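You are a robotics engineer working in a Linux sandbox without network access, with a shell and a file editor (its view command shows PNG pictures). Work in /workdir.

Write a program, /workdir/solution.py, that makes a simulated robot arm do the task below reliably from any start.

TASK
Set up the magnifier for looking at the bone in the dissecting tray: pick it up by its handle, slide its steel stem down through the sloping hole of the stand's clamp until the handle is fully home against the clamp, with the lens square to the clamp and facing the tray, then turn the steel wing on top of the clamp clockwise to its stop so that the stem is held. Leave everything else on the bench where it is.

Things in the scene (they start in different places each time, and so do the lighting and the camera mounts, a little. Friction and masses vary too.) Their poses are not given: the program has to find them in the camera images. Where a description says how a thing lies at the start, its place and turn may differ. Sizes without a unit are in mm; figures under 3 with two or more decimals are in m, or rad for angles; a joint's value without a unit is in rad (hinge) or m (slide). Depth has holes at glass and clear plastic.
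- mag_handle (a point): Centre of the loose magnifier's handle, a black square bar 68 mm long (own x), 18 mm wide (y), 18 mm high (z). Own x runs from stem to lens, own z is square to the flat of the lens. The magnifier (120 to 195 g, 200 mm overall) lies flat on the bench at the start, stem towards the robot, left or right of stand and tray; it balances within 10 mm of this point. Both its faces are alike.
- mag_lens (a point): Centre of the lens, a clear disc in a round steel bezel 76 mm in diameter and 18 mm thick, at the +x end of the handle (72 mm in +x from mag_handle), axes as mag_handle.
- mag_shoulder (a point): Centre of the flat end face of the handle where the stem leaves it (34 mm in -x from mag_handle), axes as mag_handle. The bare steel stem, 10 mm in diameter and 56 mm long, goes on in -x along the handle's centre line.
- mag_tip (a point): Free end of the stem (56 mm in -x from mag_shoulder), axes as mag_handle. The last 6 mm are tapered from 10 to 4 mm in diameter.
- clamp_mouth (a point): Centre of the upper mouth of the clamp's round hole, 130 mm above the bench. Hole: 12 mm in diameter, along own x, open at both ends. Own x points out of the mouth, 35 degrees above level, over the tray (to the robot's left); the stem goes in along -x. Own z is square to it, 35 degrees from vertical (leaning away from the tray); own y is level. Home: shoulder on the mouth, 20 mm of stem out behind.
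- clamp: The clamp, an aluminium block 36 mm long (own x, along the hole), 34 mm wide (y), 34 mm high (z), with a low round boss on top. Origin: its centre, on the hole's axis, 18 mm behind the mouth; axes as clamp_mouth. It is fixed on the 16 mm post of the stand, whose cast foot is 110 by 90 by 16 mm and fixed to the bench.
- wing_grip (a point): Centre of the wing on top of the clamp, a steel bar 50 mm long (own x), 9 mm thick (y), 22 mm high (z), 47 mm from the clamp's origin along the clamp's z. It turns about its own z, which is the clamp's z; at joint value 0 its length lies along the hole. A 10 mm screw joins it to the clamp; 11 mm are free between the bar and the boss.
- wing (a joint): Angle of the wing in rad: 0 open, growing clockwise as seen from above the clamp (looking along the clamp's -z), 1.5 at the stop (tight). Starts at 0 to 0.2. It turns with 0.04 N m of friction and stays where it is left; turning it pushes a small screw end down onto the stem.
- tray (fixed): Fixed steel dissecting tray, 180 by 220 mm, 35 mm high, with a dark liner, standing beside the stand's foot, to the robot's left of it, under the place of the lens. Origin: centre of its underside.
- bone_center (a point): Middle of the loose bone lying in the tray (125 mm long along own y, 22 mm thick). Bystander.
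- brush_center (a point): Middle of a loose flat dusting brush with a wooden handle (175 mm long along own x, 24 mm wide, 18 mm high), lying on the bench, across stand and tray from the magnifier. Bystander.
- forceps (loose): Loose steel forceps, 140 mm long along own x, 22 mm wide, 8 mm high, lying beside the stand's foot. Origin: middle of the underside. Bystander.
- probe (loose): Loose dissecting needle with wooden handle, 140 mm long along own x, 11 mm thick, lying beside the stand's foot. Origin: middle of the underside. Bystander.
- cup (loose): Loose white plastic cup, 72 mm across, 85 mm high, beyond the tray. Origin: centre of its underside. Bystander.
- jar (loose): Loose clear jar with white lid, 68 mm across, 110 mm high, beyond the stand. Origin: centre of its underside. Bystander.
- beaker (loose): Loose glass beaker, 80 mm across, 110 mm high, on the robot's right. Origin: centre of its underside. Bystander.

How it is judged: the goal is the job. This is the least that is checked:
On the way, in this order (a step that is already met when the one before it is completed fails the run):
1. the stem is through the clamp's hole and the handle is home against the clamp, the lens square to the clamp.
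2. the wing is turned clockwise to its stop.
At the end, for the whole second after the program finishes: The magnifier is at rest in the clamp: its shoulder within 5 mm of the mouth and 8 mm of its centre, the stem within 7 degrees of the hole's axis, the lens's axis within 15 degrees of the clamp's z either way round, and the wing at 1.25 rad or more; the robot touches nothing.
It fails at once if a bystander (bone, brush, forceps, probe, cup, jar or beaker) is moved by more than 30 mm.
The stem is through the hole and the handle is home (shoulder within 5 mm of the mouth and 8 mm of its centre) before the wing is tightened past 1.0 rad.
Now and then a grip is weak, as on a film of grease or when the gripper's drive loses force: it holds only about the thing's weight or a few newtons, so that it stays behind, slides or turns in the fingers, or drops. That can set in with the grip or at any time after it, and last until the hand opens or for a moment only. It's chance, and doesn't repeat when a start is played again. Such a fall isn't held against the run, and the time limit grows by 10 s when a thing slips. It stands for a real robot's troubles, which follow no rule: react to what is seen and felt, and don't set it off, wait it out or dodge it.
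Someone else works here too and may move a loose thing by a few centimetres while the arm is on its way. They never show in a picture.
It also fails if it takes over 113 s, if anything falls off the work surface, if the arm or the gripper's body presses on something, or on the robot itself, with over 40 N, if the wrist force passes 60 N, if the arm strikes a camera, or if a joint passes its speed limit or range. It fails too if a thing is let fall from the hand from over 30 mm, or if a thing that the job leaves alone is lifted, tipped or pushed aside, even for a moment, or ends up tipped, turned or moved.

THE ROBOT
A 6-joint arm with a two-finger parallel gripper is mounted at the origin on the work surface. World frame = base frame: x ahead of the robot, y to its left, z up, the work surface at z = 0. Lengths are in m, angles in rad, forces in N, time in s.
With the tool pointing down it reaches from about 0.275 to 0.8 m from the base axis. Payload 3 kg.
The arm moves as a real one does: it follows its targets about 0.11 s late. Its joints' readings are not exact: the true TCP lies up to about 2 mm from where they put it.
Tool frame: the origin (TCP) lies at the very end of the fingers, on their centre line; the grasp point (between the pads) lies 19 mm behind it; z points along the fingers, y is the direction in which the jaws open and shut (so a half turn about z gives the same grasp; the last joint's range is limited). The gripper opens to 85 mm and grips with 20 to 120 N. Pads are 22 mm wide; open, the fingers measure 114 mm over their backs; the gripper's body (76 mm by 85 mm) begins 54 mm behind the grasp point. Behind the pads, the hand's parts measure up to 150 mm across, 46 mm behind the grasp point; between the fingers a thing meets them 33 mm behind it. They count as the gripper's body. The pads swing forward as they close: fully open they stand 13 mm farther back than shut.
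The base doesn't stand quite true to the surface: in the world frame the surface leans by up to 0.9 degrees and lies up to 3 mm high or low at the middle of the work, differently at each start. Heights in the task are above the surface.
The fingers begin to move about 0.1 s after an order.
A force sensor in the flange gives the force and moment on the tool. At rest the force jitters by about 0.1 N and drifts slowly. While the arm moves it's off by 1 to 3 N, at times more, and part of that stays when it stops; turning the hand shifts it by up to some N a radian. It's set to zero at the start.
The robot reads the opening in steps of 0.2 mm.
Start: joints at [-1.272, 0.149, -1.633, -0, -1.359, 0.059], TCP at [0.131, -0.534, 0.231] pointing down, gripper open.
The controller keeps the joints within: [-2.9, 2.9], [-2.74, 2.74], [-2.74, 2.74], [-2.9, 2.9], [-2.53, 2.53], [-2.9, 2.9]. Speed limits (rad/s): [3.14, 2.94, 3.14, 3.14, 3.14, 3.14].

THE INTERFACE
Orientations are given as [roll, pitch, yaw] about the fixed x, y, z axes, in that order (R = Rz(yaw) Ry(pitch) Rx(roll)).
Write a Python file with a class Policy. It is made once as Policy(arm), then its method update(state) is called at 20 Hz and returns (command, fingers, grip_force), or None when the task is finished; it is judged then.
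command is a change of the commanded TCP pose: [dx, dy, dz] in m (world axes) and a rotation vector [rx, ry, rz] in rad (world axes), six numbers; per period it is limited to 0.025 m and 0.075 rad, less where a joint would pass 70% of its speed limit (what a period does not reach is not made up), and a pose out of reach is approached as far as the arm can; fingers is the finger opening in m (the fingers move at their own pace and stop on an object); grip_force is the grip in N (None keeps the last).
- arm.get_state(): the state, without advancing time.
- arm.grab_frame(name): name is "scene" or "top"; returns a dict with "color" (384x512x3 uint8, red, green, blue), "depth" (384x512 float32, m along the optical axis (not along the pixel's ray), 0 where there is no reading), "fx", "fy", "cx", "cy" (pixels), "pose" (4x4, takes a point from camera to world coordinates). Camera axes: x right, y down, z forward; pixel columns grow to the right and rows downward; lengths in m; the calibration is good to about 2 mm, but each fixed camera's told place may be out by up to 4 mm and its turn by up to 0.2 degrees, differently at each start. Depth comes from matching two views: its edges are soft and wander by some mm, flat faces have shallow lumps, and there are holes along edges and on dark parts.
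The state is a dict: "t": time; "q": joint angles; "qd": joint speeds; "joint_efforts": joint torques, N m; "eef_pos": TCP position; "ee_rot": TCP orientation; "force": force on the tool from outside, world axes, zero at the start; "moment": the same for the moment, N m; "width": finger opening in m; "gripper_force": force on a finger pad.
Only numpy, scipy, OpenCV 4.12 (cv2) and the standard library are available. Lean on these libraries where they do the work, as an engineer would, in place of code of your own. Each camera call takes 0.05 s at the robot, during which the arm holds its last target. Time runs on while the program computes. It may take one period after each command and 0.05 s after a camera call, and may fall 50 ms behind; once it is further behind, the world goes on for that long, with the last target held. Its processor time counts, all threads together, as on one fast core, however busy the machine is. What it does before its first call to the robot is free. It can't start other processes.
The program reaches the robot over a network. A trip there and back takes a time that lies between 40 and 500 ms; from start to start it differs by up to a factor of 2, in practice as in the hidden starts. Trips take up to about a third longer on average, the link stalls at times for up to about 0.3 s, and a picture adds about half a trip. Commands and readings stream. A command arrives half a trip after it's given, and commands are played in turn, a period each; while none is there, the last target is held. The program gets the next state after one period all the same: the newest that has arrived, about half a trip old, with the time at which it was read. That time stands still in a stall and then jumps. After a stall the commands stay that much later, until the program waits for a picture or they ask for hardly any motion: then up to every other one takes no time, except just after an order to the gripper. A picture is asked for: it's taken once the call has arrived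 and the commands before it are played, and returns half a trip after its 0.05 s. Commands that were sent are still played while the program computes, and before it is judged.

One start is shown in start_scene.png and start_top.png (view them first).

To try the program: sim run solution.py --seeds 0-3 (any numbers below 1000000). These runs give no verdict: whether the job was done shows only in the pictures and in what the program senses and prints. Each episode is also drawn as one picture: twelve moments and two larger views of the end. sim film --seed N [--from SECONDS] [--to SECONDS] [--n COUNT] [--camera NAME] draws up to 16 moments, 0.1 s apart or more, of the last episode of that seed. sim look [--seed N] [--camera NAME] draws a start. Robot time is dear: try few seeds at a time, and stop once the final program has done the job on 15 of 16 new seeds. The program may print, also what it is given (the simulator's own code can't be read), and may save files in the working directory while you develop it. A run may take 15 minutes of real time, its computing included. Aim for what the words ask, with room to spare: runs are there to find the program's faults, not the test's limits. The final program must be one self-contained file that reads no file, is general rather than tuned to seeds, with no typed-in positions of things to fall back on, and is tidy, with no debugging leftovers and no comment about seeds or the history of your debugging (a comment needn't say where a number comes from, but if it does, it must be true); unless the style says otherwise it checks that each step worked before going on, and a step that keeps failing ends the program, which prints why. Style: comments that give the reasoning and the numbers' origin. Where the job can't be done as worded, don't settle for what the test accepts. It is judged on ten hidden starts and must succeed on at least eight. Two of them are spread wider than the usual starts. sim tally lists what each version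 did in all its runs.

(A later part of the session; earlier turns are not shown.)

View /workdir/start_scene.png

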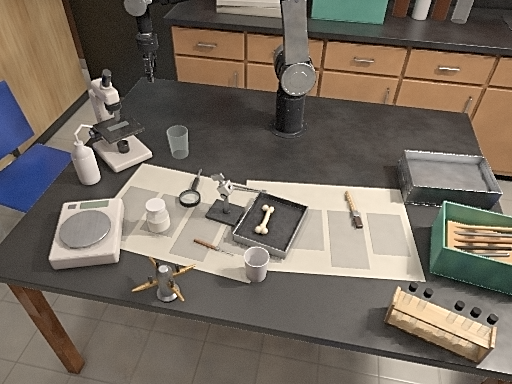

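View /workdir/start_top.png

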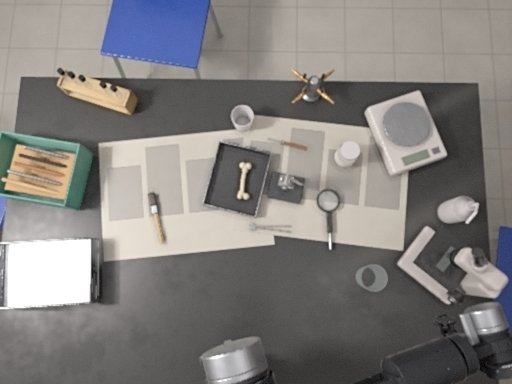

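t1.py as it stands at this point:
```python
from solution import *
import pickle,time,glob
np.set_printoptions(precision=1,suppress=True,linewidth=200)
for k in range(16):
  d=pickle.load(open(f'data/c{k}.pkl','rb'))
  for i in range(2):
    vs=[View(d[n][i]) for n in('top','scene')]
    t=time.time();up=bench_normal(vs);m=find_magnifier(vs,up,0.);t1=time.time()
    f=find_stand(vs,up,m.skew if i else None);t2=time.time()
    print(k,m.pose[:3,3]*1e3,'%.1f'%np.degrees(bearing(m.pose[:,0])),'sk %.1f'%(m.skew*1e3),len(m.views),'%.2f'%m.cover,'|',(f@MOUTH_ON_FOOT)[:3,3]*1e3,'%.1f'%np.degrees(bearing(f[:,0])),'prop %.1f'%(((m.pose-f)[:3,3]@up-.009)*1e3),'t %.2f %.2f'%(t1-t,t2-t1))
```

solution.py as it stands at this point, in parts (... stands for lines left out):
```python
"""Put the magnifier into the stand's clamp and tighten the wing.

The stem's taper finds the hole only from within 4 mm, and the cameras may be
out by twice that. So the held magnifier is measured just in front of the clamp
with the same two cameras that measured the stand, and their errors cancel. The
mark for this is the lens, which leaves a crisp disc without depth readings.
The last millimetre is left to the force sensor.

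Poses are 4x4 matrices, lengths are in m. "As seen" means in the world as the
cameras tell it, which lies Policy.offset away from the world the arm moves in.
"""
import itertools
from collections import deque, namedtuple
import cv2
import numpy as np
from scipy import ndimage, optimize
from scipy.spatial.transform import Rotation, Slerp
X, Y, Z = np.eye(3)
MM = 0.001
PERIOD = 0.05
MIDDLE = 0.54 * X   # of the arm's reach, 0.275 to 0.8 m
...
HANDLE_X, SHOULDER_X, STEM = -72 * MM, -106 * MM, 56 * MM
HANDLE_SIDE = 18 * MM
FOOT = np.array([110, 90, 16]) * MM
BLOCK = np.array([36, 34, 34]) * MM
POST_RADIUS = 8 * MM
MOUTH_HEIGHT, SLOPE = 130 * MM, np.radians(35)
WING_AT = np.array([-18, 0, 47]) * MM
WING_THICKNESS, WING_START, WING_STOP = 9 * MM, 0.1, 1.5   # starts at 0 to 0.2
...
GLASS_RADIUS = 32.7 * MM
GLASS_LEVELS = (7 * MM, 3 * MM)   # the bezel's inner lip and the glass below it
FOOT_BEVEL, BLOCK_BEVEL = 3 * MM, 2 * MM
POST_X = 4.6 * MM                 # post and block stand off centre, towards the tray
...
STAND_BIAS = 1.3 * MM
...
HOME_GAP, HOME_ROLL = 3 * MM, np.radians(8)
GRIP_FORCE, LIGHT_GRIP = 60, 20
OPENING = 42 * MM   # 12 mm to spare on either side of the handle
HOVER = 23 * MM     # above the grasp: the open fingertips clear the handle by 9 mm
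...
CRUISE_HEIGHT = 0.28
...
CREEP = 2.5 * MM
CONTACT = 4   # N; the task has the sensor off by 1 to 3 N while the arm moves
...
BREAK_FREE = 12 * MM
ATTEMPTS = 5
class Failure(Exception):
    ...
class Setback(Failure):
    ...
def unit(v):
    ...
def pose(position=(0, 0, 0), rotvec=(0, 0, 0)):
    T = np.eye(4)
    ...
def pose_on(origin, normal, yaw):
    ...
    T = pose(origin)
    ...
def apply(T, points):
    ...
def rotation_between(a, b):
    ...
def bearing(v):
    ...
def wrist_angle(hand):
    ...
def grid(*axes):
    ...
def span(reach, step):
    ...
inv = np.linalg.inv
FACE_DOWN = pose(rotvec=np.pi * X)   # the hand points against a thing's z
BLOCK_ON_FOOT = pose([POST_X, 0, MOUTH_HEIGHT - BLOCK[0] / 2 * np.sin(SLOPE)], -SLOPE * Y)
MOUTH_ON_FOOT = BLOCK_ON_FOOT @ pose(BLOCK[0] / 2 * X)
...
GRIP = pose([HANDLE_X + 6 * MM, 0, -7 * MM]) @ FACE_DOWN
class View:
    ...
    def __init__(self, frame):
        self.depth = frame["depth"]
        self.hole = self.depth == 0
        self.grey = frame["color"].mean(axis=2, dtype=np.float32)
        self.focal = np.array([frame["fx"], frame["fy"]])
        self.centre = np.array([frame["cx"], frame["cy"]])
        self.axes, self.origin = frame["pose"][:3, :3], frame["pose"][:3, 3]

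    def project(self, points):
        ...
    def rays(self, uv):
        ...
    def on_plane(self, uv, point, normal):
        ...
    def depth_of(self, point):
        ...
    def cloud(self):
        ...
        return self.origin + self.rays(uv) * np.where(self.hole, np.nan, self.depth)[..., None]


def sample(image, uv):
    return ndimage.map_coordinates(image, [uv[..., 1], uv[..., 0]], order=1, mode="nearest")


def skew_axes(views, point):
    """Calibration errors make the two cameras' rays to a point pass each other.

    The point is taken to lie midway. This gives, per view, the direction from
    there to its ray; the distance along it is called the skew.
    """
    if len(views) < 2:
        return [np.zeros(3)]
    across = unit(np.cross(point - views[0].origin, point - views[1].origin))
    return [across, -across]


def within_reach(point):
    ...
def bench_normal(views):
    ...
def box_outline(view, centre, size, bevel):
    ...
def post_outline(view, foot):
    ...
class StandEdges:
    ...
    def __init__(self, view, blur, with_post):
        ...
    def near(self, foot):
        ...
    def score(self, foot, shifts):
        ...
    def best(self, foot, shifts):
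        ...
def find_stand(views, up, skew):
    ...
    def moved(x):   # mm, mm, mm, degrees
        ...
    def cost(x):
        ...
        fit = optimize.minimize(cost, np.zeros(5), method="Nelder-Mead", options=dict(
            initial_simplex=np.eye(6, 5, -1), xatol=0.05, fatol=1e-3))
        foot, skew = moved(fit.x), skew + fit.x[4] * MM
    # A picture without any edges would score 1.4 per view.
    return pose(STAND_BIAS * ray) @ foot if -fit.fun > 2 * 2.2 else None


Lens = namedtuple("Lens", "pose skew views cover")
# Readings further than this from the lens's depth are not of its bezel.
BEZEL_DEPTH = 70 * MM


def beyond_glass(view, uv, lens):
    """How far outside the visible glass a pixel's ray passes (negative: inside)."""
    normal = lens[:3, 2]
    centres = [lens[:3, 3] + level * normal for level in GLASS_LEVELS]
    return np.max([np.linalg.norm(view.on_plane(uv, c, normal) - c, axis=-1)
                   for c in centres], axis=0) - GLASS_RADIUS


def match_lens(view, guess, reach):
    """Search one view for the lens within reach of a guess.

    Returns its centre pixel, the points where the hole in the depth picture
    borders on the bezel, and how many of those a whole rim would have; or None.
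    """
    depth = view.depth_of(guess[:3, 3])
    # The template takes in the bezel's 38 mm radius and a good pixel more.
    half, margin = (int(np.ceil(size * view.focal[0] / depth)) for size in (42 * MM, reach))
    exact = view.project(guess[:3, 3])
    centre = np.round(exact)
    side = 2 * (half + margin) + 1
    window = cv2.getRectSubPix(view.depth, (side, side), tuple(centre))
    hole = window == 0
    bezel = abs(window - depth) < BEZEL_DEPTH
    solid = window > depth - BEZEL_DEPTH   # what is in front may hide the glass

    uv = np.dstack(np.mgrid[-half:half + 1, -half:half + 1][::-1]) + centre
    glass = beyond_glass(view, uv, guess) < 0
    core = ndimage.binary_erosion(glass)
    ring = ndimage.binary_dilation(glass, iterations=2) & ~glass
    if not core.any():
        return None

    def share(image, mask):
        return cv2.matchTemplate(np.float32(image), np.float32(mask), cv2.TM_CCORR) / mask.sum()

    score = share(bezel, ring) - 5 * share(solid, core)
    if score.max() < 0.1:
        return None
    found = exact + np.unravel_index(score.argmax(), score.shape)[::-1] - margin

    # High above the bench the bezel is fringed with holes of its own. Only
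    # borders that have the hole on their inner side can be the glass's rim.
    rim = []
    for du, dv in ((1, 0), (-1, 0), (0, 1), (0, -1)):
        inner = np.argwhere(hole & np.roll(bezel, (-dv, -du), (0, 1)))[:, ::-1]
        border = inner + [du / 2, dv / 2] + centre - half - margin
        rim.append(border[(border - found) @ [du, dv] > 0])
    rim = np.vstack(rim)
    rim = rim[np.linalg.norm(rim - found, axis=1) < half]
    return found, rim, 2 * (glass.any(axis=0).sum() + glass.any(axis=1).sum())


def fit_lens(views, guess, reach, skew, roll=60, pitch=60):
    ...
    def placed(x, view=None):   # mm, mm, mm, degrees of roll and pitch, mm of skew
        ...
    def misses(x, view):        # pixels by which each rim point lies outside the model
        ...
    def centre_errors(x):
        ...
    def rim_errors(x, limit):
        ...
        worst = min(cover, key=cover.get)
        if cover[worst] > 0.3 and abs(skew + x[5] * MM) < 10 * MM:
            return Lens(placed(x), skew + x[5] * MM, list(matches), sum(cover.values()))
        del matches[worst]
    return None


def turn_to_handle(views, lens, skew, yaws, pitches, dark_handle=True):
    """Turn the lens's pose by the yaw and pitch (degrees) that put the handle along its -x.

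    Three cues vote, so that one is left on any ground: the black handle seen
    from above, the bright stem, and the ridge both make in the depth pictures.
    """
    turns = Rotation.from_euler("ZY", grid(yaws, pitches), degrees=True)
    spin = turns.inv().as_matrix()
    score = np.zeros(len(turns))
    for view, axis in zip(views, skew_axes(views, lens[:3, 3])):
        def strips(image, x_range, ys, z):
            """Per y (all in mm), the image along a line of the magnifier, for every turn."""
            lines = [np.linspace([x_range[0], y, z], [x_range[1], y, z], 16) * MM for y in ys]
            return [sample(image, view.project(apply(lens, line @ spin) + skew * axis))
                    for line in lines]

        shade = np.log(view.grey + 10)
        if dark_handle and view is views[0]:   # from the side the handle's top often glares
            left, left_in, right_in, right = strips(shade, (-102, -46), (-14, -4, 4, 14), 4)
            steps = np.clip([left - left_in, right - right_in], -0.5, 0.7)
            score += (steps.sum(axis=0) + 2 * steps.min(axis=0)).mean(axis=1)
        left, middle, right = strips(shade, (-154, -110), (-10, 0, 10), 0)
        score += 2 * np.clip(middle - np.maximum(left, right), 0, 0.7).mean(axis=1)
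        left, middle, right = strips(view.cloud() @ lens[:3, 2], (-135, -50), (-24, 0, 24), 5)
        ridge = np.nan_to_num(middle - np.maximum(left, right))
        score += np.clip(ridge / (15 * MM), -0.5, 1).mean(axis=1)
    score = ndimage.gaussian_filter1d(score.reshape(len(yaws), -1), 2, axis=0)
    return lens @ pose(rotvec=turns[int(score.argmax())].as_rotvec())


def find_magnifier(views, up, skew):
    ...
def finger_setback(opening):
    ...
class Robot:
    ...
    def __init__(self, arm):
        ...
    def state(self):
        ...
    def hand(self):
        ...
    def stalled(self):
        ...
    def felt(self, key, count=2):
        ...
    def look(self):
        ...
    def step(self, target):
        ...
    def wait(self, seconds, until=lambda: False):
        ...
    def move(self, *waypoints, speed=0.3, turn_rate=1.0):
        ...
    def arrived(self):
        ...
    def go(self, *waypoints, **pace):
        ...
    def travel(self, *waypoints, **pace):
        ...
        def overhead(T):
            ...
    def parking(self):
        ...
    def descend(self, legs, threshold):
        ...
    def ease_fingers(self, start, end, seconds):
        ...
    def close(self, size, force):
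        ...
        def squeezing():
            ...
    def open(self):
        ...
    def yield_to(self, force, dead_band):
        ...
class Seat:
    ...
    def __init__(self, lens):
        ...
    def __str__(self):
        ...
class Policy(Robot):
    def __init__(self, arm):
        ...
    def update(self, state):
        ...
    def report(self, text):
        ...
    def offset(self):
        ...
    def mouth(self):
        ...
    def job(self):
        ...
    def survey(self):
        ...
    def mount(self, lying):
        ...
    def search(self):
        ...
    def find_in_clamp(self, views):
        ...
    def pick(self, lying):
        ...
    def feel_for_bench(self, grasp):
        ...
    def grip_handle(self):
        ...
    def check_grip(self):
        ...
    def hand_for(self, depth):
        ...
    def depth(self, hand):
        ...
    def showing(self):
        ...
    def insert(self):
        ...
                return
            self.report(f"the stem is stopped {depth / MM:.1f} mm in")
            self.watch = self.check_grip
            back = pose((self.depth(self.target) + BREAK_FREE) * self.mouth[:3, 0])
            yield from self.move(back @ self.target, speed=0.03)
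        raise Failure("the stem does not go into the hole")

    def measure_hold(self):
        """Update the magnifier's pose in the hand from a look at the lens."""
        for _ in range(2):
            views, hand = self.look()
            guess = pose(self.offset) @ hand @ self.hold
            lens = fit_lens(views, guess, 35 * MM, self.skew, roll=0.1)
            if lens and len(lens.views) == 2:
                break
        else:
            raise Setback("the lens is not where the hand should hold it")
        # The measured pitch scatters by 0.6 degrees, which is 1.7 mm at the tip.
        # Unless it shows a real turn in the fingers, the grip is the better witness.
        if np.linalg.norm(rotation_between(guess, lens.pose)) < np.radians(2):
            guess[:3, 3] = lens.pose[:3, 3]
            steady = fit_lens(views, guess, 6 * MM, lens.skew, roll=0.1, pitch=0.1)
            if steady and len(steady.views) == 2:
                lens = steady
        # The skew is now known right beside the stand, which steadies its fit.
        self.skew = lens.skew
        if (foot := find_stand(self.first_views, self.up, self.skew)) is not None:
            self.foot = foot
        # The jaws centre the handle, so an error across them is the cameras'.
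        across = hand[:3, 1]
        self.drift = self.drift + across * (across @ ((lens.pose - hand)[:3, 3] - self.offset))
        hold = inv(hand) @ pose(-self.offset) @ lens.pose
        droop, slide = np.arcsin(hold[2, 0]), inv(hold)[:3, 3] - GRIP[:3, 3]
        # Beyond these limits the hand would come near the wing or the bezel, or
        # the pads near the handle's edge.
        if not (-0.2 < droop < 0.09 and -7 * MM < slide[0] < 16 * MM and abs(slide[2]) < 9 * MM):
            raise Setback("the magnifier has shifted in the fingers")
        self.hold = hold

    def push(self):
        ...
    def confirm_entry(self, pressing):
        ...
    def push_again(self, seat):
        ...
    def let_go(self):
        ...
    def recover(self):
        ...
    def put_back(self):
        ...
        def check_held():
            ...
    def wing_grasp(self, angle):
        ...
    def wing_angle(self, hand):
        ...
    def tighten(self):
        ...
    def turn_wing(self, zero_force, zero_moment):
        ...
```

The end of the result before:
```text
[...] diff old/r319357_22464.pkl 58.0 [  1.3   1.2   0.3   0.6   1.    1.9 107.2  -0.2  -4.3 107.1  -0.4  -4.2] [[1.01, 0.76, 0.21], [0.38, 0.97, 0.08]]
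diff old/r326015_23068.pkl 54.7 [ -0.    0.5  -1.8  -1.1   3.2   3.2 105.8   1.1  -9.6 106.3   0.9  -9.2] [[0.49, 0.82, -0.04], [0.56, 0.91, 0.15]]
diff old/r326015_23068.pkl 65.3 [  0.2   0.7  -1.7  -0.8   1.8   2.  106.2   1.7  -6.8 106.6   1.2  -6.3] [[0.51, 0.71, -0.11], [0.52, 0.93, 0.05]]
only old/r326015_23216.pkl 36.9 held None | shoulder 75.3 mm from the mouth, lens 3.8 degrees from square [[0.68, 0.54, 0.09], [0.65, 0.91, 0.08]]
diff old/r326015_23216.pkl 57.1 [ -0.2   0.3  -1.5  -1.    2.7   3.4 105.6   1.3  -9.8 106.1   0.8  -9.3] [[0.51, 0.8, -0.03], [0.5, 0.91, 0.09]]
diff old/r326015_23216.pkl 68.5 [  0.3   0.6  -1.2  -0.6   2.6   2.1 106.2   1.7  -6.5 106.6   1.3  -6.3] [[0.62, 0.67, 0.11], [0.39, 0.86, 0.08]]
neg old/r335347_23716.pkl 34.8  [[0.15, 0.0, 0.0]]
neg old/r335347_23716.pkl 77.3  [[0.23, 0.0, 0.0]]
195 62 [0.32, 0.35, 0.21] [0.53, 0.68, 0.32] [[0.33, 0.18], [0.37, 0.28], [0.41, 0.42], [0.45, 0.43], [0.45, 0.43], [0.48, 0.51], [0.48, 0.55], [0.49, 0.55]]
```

```bash
cd /workdir && python3 - <<'E'
s=open('solution.py').read()
def rep(a,b,n=1):
    global s
    assert s.count(a)==n,(a,s.count(a))
    s=s.replace(a,b)
a=s.index('def match_lens('); b=s.index('def turn_to_handle(')
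new='''def darkening_edges(view, points, directions):
    """Near each point, where the picture darkens most steeply along its direction."""
    ahead = directions[:, None]
    lines = points[:, None] + ahead * span(2, 0.25)[:, None]
    steps = sample(view.shade, lines - ahead / 2) - sample(view.shade, lines + ahead / 2)
    # These lie 0.15 pixels further out than the rim in the depth pictures (measured).
    return lines[np.arange(len(lines)), steps.argmax(axis=1)] - 0.15 * directions


def match_lens(view, guess, reach):
    """Search one view for the lens within reach of a guess; a Match or None."""
    depth = view.depth_of(guess[:3, 3])
    # The template takes in the bezel's 38 mm radius and a good pixel more.
    half, margin = (int(np.ceil(size * view.focal[0] / depth)) for size in (42 * MM, reach))
    exact = view.project(guess[:3, 3])
    centre = np.round(exact)
    window, shade = (cv2.getRectSubPix(image, (2 * (half + margin) + 1,) * 2, tuple(centre))
                     for image in (view.depth, view.shade))
    hole = window == 0
    bezel = abs(window - depth) < BEZEL_DEPTH
    solid = window > depth - BEZEL_DEPTH   # what is in front may hide the glass

    uv = np.dstack(np.mgrid[-half:half + 1, -half:half + 1][::-1]) + centre
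    beyond = beyond_glass(view, uv, guess)
    glass = beyond < 0
    core = ndimage.binary_erosion(glass)
    ring = ndimage.binary_dilation(glass, iterations=2) & ~glass
    if not core.any():
        return None
    outline = glass & ~core
    outward = unit(gradient(beyond)[outline])

    def share(image, mask):
        total = cv2.matchTemplate(np.float32(image), np.float32(mask), cv2.TM_CCORR)
        return total / abs(mask).sum()

    score = share(bezel, ring) - 5 * share(solid, core)
    # High above the bench the bezel is fringed with holes that may swallow all
    # of it. There the grey picture helps: the milky glass is lighter than the bezel.
    raised = guess[2, 3] > MOUTH_HEIGHT
    if raised:
        slope, inward = gradient(shade), np.zeros(uv.shape)
        inward[outline] = -outward
        # Every step of well over 3 % a pixel votes alike, so the white bone cannot prevail.
        score += share(slope / (np.linalg.norm(slope, axis=2, keepdims=True) + 0.03), inward)
    if score.max() < 0.1:
        return None
    best = np.unravel_index(score.argmax(), score.shape)
    found = exact + best[::-1] - margin

    # Only borders that have the hole on their inner side can be the glass's rim.
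    rim = []
    for du, dv in ((1, 0), (-1, 0), (0, 1), (0, -1)):
        inner = np.argwhere(hole & np.roll(bezel, (-dv, -du), (0, 1)))[:, ::-1]
        border = inner + [du / 2, dv / 2] + centre - half - margin
        rim.append(border[(border - found) @ [du, dv] > 0])
    rim = np.vstack(rim)
    rim = rim[np.linalg.norm(rim - found, axis=1) < half]

    edges = np.empty((0, 2))
    if raised and share(hole, core)[best] > 0.9:   # the wrist has round edges too, but no hole
        edges = darkening_edges(view, uv[outline] + outward / 2 + found - exact, outward)
    return Match(found, rim, 2 * (glass.any(axis=0).sum() + glass.any(axis=1).sum()), edges)


def fit_lens(views, guess, reach, skew, roll=60, pitch=60):
    """Centre and tilt of the lens near a guess, or None if it is not there.

    One view cannot tell the distance, so the lens then stays in the guess's
    plane and the given skew is used. roll and pitch say, in degrees, how
    loosely the lens is tied to the guess's tilt.
    """
    axes = dict(zip(views, skew_axes(views, guess[:3, 3])))
    matches = {v: m for v in views if (m := match_lens(v, pose(skew * axes[v]) @ guess, reach))}

    def placed(x, view=None):   # mm, mm, mm, degrees of roll and pitch, mm of skew
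        lens = guess @ pose(x[:3] * MM, np.radians([x[3], x[4], 0]))
        return lens if view is None else pose((skew + x[5] * MM) * axes[view]) @ lens

    def misses(x, view):        # pixels by which rim points and edge points lie outside the model
        match = matches[view]
        points = np.vstack([match.rim, match.edges]) + np.eye(3, 2, -1)[:, None]
        gap, right, down = beyond_glass(view, points, placed(x, view))
        pixel = np.maximum(np.hypot(right - gap, down - gap), 1 * MM)
        return np.split(gap / pixel, [len(match.rim)])

    def centre_errors(x):
        return np.concatenate([v.project(placed(x, v)[:3, 3]) - m.centre
                               for v, m in matches.items()] + [x / spread])

    def rim_errors(x, limit):
        # A reading inside the glass cannot be; a hole outside it is common, and
        # so is a stray grey edge on either side.
        rim, edges = map(np.concatenate, zip(*[misses(x, v) for v in matches]))
        return np.r_[np.where(rim < 0, rim, limit * np.tanh(rim / limit)),
                     limit * np.tanh(edges / limit), x / spread]

    def cover(x, view):
        # The share of the rim that was met; a reading inside the glass counts
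        # against. Edges sought within 2 pixels meet 0.3 of it by chance.
        rim, edges = misses(x, view)
        by_depth = ((abs(rim) < 0.6).sum() - 3 * (rim < -1).sum()) / matches[view].whole
        by_grey = (abs(edges) < 0.6).mean() - 0.3 if len(edges) else 0
        return by_depth + max(by_grey, 0)

    while matches:
        both = len(matches) == 2
        spread = np.array([100, 100, 100 if both else 0.3, roll, pitch, 30 if both else 0.3])
        x = optimize.least_squares(centre_errors, np.zeros(6)).x
        for limit in (2, 1, 0.5):
            x = optimize.least_squares(rim_errors, x, args=(limit,), loss="soft_l1", ftol=1e-4).x
        covers = {v: cover(x, v) for v in matches}
        worst = min(covers, key=covers.get)
        if covers[worst] > 0.3 and abs(skew + x[5] * MM) < 10 * MM:
            return Lens(placed(x), skew + x[5] * MM, list(matches), sum(covers.values()))
        del matches[worst]
    return None


'''
s=s[:a]+new+s[b:]
rep('''Lens = namedtuple("Lens", "pose skew views cover")
''','''Lens = namedtuple("Lens", "pose skew views cover")
# The lens in one view: its centre pixel, the points where the hole in the depth
# picture borders on the bezel, how many of those a whole rim would have, and
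# the points where the grey picture shows the rim.
Match = namedtuple("Match", "centre rim whole edges")
''')
rep('''        self.focal = np''','''        self.shade = np.log(self.grey + 10)   # its steps are alike in any lighting
        self.focal = np''')
rep('''        shade = np.log(view.grey + 10)
        if dark''','''        if dark''')
rep('strips(shade,','strips(view.shade,',2)
rep('''def skew_axes(''','''def gradient(image):
    return np.dstack(np.gradient(image)[::-1])


def skew_axes(''')
a=s.index('''        else:
            raise Setback("the lens is not where'''); b=s.index('        # The jaws centre the handle')
s=s[:a]+'''        # The measured pitch scatters by 0.5 degrees, which is 1.4 mm at the tip.
        # Unless it shows a real turn in the fingers, the grip is the better witness.
        if lens and np.linalg.norm(rotation_between(guess, lens.pose)) < np.radians(2):
            guess[:3, 3] = lens.pose[:3, 3]
            steady = fit_lens(views, guess, 6 * MM, lens.skew, roll=0.1, pitch=0.1)
            if steady and steady.views == lens.views:
                lens = steady
        elif not lens or len(lens.views) < 2:   # one view cannot measure a turn
            raise Setback("the lens is not where the hand should hold it")
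        if len(lens.views) == 2:
            # The skew is now known right beside the stand, which steadies its fit.
            self.skew = lens.skew
            if (foot := find_stand(self.first_views, self.up, self.skew)) is not None:
                self.foot = foot
'''+s[b:]
rep('''mark for this is the lens, which leaves a crisp disc without depth readings.
''','''mark for this is the lens, a light disc that is without depth readings.
''')
open('solution.py','w').write(s)
E
awk 'length>100{print FILENAME": "FNR": "length}' solution.py
python3 t1.py > t1_after.txt; diff <(sed 's/ t .*//' t1_before.txt) <(sed 's/ t .*//' t1_after.txt) && echo bench perception unchanged
python3 t10.py | cut -c1-70; grep -n -A38 "def measure_hold" solution.py
```

```text
bench perception unchanged
r287310 [29. 61.] [73. 92.] (2, np.float64(1.57))
r335347 [32. 63.] [ 58. 118.] (2, np.float64(1.49))
r274490 [39. 65.] [ 63. 120.] (2, np.float64(1.73))
r289272 [37. 65.] [ 99. 110.] (2, np.float64(2.13))
r296771 [38. 67.] [  0. 100.] (1, np.float64(1.13))
r300565 [37. 66.] [109. 112.] (2, np.float64(2.15))
r326015 [31. 64.] [104. 125.] (2, np.float64(2.19))
r301082 [30. 64.] [108. 111.] (2, np.float64(2.22))
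r300256 [38. 66.] [109. 104.] (2, np.float64(2.14))
r280559 [30. 64.] [ 98. 119.] (2, np.float64(2.17))
r313413 [28. 65.] [ 95. 104.] (2, np.float64(2.06))
r308116 [32. 60.] [107. 122.] (2, np.float64(2.34))
r283659 [30. 64.] [ 67. 107.] (2, np.float64(1.71))
r292525 [40. 67.] [ 72. 128.] (2, np.float64(2.02))
r296707 [32. 63.] [ 86. 114.] (2, np.float64(1.97))
r317307 [36. 63.] [ 97. 125.] (2, np.float64(2.33))
r319357 [35. 66.] [102. 138.] (2, np.float64(2.45))
r264855 [29. 70.] [ 99. 103.] (2, np.float64(2.09))
r292749 [36. 69.] [ 85. 108.] (2, np.float64(1.85))
r293098 [25. 66.] [ 91. 105.] (2, np.float64(1.96))
r282055 [30. 71.] [ 83. 108.] (2, np.float64(1.91))
r288433 [27. 70.] [ 95. 126.] (2, np.float64(2.24))
r308160 [30. 59.] [108. 106.] (2, np.float64(2.23))
950:    def measure_hold(self):
951-        """Update the magnifier's pose in the hand from a look at the lens."""
952-        for _ in range(2):
953-            views, hand = self.look()
954-            guess = pose(self.offset) @ hand @ self.hold
955-            lens = fit_lens(views, guess, 35 * MM, self.skew, roll=0.1)
956-            if lens and len(lens.views) == 2:
957-                break
958-        # The measured pitch scatters by 0.5 degrees, which is 1.4 mm at the tip.
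959-        # Unless it shows a real turn in the fingers, the grip is the better witness.
960-        if lens and np.linalg.norm(rotation_between(guess, lens.pose)) < np.radians(2):
961-            guess[:3, 3] = lens.pose[:3, 3]
962-            steady = fit_lens(views, guess, 6 * MM, lens.skew, roll=0.1, pitch=0.1)
963-            if steady and steady.views == lens.views:
964-                lens = steady
965-        elif not lens or len(lens.views) < 2:   # one view cannot measure a turn
966-            raise Setback("the lens is not where the hand should hold it")
967-        if len(lens.views) == 2:
968-            # The skew is now known right beside the stand, which steadies its fit.
969-            self.skew = lens.skew
970-            if (foot := find_stand(self.first_views, self.up, self.skew)) is not None:
971-                self.foot = foot
972-        # The jaws centre the handle, so an error across them is the cameras'.
973-        across = hand[:3, 1]
974-        self.drift = self.drift + across * (across @ ((lens.pose - hand)[:3, 3] - self.offset))
975-        hold = inv(hand) @ pose(-self.offset) @ lens.pose
976-        droop, slide = np.arcsin(hold[2, 0]), inv(hold)[:3, 3] - GRIP[:3, 3]
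977-        # Beyond these limits the hand would come near the wing or the bezel, or
978-        # the pads near the handle's edge.
979-        if not (-0.2 < droop < 0.09 and -7 * MM < slide[0] < 16 * MM and abs(slide[2]) < 9 * MM):
980-            raise Setback("the magnifier has shifted in the fingers")
981-        self.hold = hold
982-
983-    def push(self):
984-        """Feed the stem along the hole, giving way sideways, until 8 N resist.
985-
986-        Returns the depth reached and whether the hand presses on something.
987-        """
988-        out = self.mouth[:3, 0]
```

```bash
cd /workdir && cat > t14.py <<'E'
from solution import *
import pickle,sys
np.set_printoptions(precision=1,suppress=True,linewidth=200)
fn=sys.argv[1];d=pickle.load(open(fn,'rb'));fr=d['fr']
off=(d['foot']@MOUTH_ON_FOOT-d['mouth'])[:3,3];print('offset',off*1e3)
Hs=lambda st:pose(st['eef_pos'],Rotation.from_euler('xyz',st['ee_rot']).as_rotvec())
m=None;tiles=[]
for i in range(0,len(fr),2):
    st=fr[i+1][2];vs=[View(fr[i+j][1]) for j in(0,1)];H=Hs(st)
    if H[2,3]>.27: m=find_magnifier(vs,d['up'],d['skew']);print(st['t'],'seen',m and m.pose[:3,3]*1e3);continue
    if m is None: continue
    G=pose(off)@H@inv(GRIP);T=inv(m.pose)@G
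    l=fit_lens(vs,G if st['width']<.03 else m.pose,.02,d['skew'])
    print(st['t'],st['width'],'hand vs seen',T[:3,3]*1e3,Rotation.from_matrix(T[:3,:3]).as_euler('xyz',degrees=True),l and ((inv(G)@l.pose)[:3,3]*1e3,Rotation.from_matrix((inv(G)@l.pose)[:3,:3]).as_euler('xyz',degrees=True),len(l.views)))
    if 30<st['t']<50 and H[2,3]<.12:
        v=vs[1];u,w=v.project(apply(G,-.06*X)).astype(int); o=np.array([u-45,w-45])
        img=cv2.resize(np.clip(fr[i+1][1]['color'][w-45:w+45,u-45:u+45,::-1]*1.5,0,255).astype(np.uint8),None,fx=8,fy=8,interpolation=cv2.INTER_CUBIC)
        for q in v.project(apply(G,np.linspace(0*X,-.162*X,18))): cv2.circle(img,tuple(((q-o+.5)*8).astype(int)),2,(0,0,255),-1)
        tiles.append(img)
cv2.imwrite('pics/l.png',np.hstack(tiles))
for ph,st,tg in d['log']:
    if 38<st['t']<45 and round(st['t']*20)%4==0: print('%.2f'%st['t'],ph[-30:],st['eef_pos']*1e3,'%.1f %.0f'%(st['width']*1e3,st['gripper_force']),st['force'],st['moment']*100)
E
python3 t14.py logs/r335347_24223.pkl
```

View /workdir/pics/l.png

```text
offset [ 4.2 -0.3  3.5]
30.1583 seen [600.6 109.3  29.6]
34.9167 0.031992 hand vs seen [-0.3 -4.4 25.1] [-0.  -0.1 -0. ] (array([  0.7,   4.6, -25.1]), array([-0.9, -3.3,  0. ]), 1)
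44.0417 0.016554 hand vs seen [-5.  -7.1 23. ] [ 0.  -0.1 -0. ] (array([ 0.7, -4.5, -0. ]), array([-3.2, -4.2,  0.1]), 1)
48.5583 0.016554 hand vs seen [-77.5 -12.2 199.8] [ 12.5 -46.6  -7.9] (array([ 0.6,  0. , -6.3]), array([  2.6, -11.1,  -0.3]), 2)
49.6583 0.016554 hand vs seen [-77.5 -12.2 199.8] [ 12.5 -46.6  -7.9] (array([-0.5, -0.1, -7.2]), array([  2.3, -11.1,  -0.2]), 2)
66.1 seen [606.4 109.4  29.7]
70.725 0.031992 hand vs seen [-0.3 -3.9 24.9] [ 0.  -0.1  0. ] (array([  0.4,   3.9, -24.9]), array([-1.5, -2. ,  0. ]), 1)
79.8917 0.016368 hand vs seen [-5.  -6.5 23.2] [ 0.  -0.1 -0. ] (array([ 0.8, -4.7, -0. ]), array([-4.4, -3.2,  0.1]), 1)
84.4083 0.016368 hand vs seen [-78.   -0.7 200.5] [ 10.1 -46.7  -6.2] (array([-1. , -0.4, -7.4]), array([  1.2, -10.8,  -0.1]), 2)
100.925 seen [612.8 109.7  29.6]
105.6167 0.031992 hand vs seen [-0.4  0.2 25.4] [ 0.  -0.1  0. ] (array([  0.8,  -0.4, -25.4]), array([-1.6, -3.4,  0. ]), 1)
38.02 mount/pick/descend/step [593.7  45.9  44.9] 32.0 0 [-1.  -0.9  1.1] [14.6  8.7 -0.6]
38.22 mount/pick/descend/step [593.6  45.7  43.7] 32.0 0 [-0.6 -1.1 -0.2] [15.3  6.1  0.8]
38.42 mount/pick/descend/step [594.   45.3  43. ] 32.0 0 [-0.  -1.1 -0.3] [16.6  7.5  0.8]
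38.62 mount/pick/descend/step [594.2  45.2  42.1] 32.0 0 [-0.4 -0.8  0.3] [15.5  6.2  1.1]
38.82 mount/pick/descend/step [594.4  45.1  41.2] 32.0 0 [-0.2 -0.6  0.4] [14.9  7.4  0.7]
39.02 mount/pick/descend/step [594.5  45.   40.3] 32.0 0 [-0.3 -0.8  0.3] [15.5  7.4  1.2]
39.22 mount/pick/descend/step [594.9  44.5  39.5] 32.0 0 [-0.4 -1.5  0.7] [16.5  7.6  2.2]
39.42 mount/pick/descend/step [594.3  44.2  38. ] 32.0 0 [-1.  -1.6  0. ] [18.6  4.7  2.4]
39.62 mount/pick/descend/step [594.5  44.1  37.1] 32.0 0 [-1.3 -1.1 -0.3] [16.8  4.   0.1]
39.82 mount/pick/descend/step [594.6  44.   36.1] 32.0 0 [-0.7 -0.6  0.8] [13.8  7.  -1.6]
40.02 mount/pick/descend/step [594.9  43.6  35.7] 32.0 0 [-0.  -1.1  0.3] [15.2  6.   1.3]
40.22 handle/close/ease_fingers/step [594.9  43.6  35.7] 32.0 0 [-0.8 -1.   0.3] [16.2  5.8  1.5]
40.42 handle/close/ease_fingers/step [594.9  43.6  35.7] 32.0 0 [-0.7 -1.   0.5] [16.7  6.9  1. ]
40.62 handle/close/ease_fingers/step [594.9  43.6  35.7] 22.1 0 [-0.6 -1.4  0.2] [17.3  4.8  1.6]
40.82 handle/close/ease_fingers/step [594.9  43.6  35.7] 20.6 0 [-1.  -1.2  0.4] [20.8 14.  -0.2]
41.02 handle/close/ease_fingers/step [594.9  43.6  35.7] 19.7 0 [-0.9 -0.9  0.3] [20.4 14.1  0.2]
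41.22 ck/grip_handle/close/wait/step [594.9  43.6  35.7] 18.8 8 [-1.2 -0.6  1.1] [20.2 14.2 -2.5]
41.42 ck/grip_handle/close/wait/step [594.9  43.6  35.8] 18.0 22 [-1.1 -0.4  2.3] [21.1 12.3 -5.9]
41.62 ck/grip_handle/close/wait/step [595.   43.6  35.8] 16.6 57 [ 0.6 -0.4  6.3] [  7.9 -24.8   5.1]
41.82 mount/pick/go/move/step [595.   43.6  35.8] 16.6 57 [ 0.4 -0.4  6.4] [  9.  -22.9   3.1]
42.02 mount/pick/go/move/step [595.   43.6  35.8] 16.6 57 [ 0.2 -0.3  6.3] [  8.5 -24.7   3.7]
42.22 mount/pick/go/move/step [595.   43.6  35.8] 16.6 57 [ 0.1 -0.1  6.3] [  7.7 -24.5   5.3]
42.42 mount/pick/go/move/step [595.   43.6  35.8] 16.6 57 [ 0.4 -0.5  6.1] [  7.7 -24.3   5.1]
42.62 mount/pick/go/move/step [593.2  42.7  37.5] 16.6 57 [-1.6 -1.8 -2. ] [27.  10.7  0.9]
42.82 mount/pick/go/wait/step [592.6  42.1  49.2] 16.6 57 [-1.  -0.9 -1.8] [25.4  8.7 -0.6]
43.02 unt/insert/travel/go/move/step [594.8  43.3  56.8] 16.6 57 [-1.7 -1.1 -1.8] [25.   5.3 -1.6]
44.19 unt/insert/travel/go/move/step [595.1  43.7  57.6] 16.6 57 [-1.6 -1.3 -2.4] [25.4  5.4 -0.6]
44.39 unt/insert/travel/go/move/step [595.3  43.7  58.3] 16.6 57 [-1.  -1.4 -1.7] [25.3  8.8  0.4]
44.59 unt/insert/travel/go/move/step [594.9  43.5  58.8] 16.6 57 [-1.2 -1.1 -2.8] [26.8 10.8 -0.5]
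44.79 unt/insert/travel/go/move/step [594.5  43.4  75.7] 16.6 57 [-2.  -1.5 -2.5] [25.5  6.9 -1.1]
44.99 unt/insert/travel/go/move/step [595.4  43.4 116.5] 16.6 57 [-1.1 -1.2 -2. ] [25.9  7.3  1. ]
```

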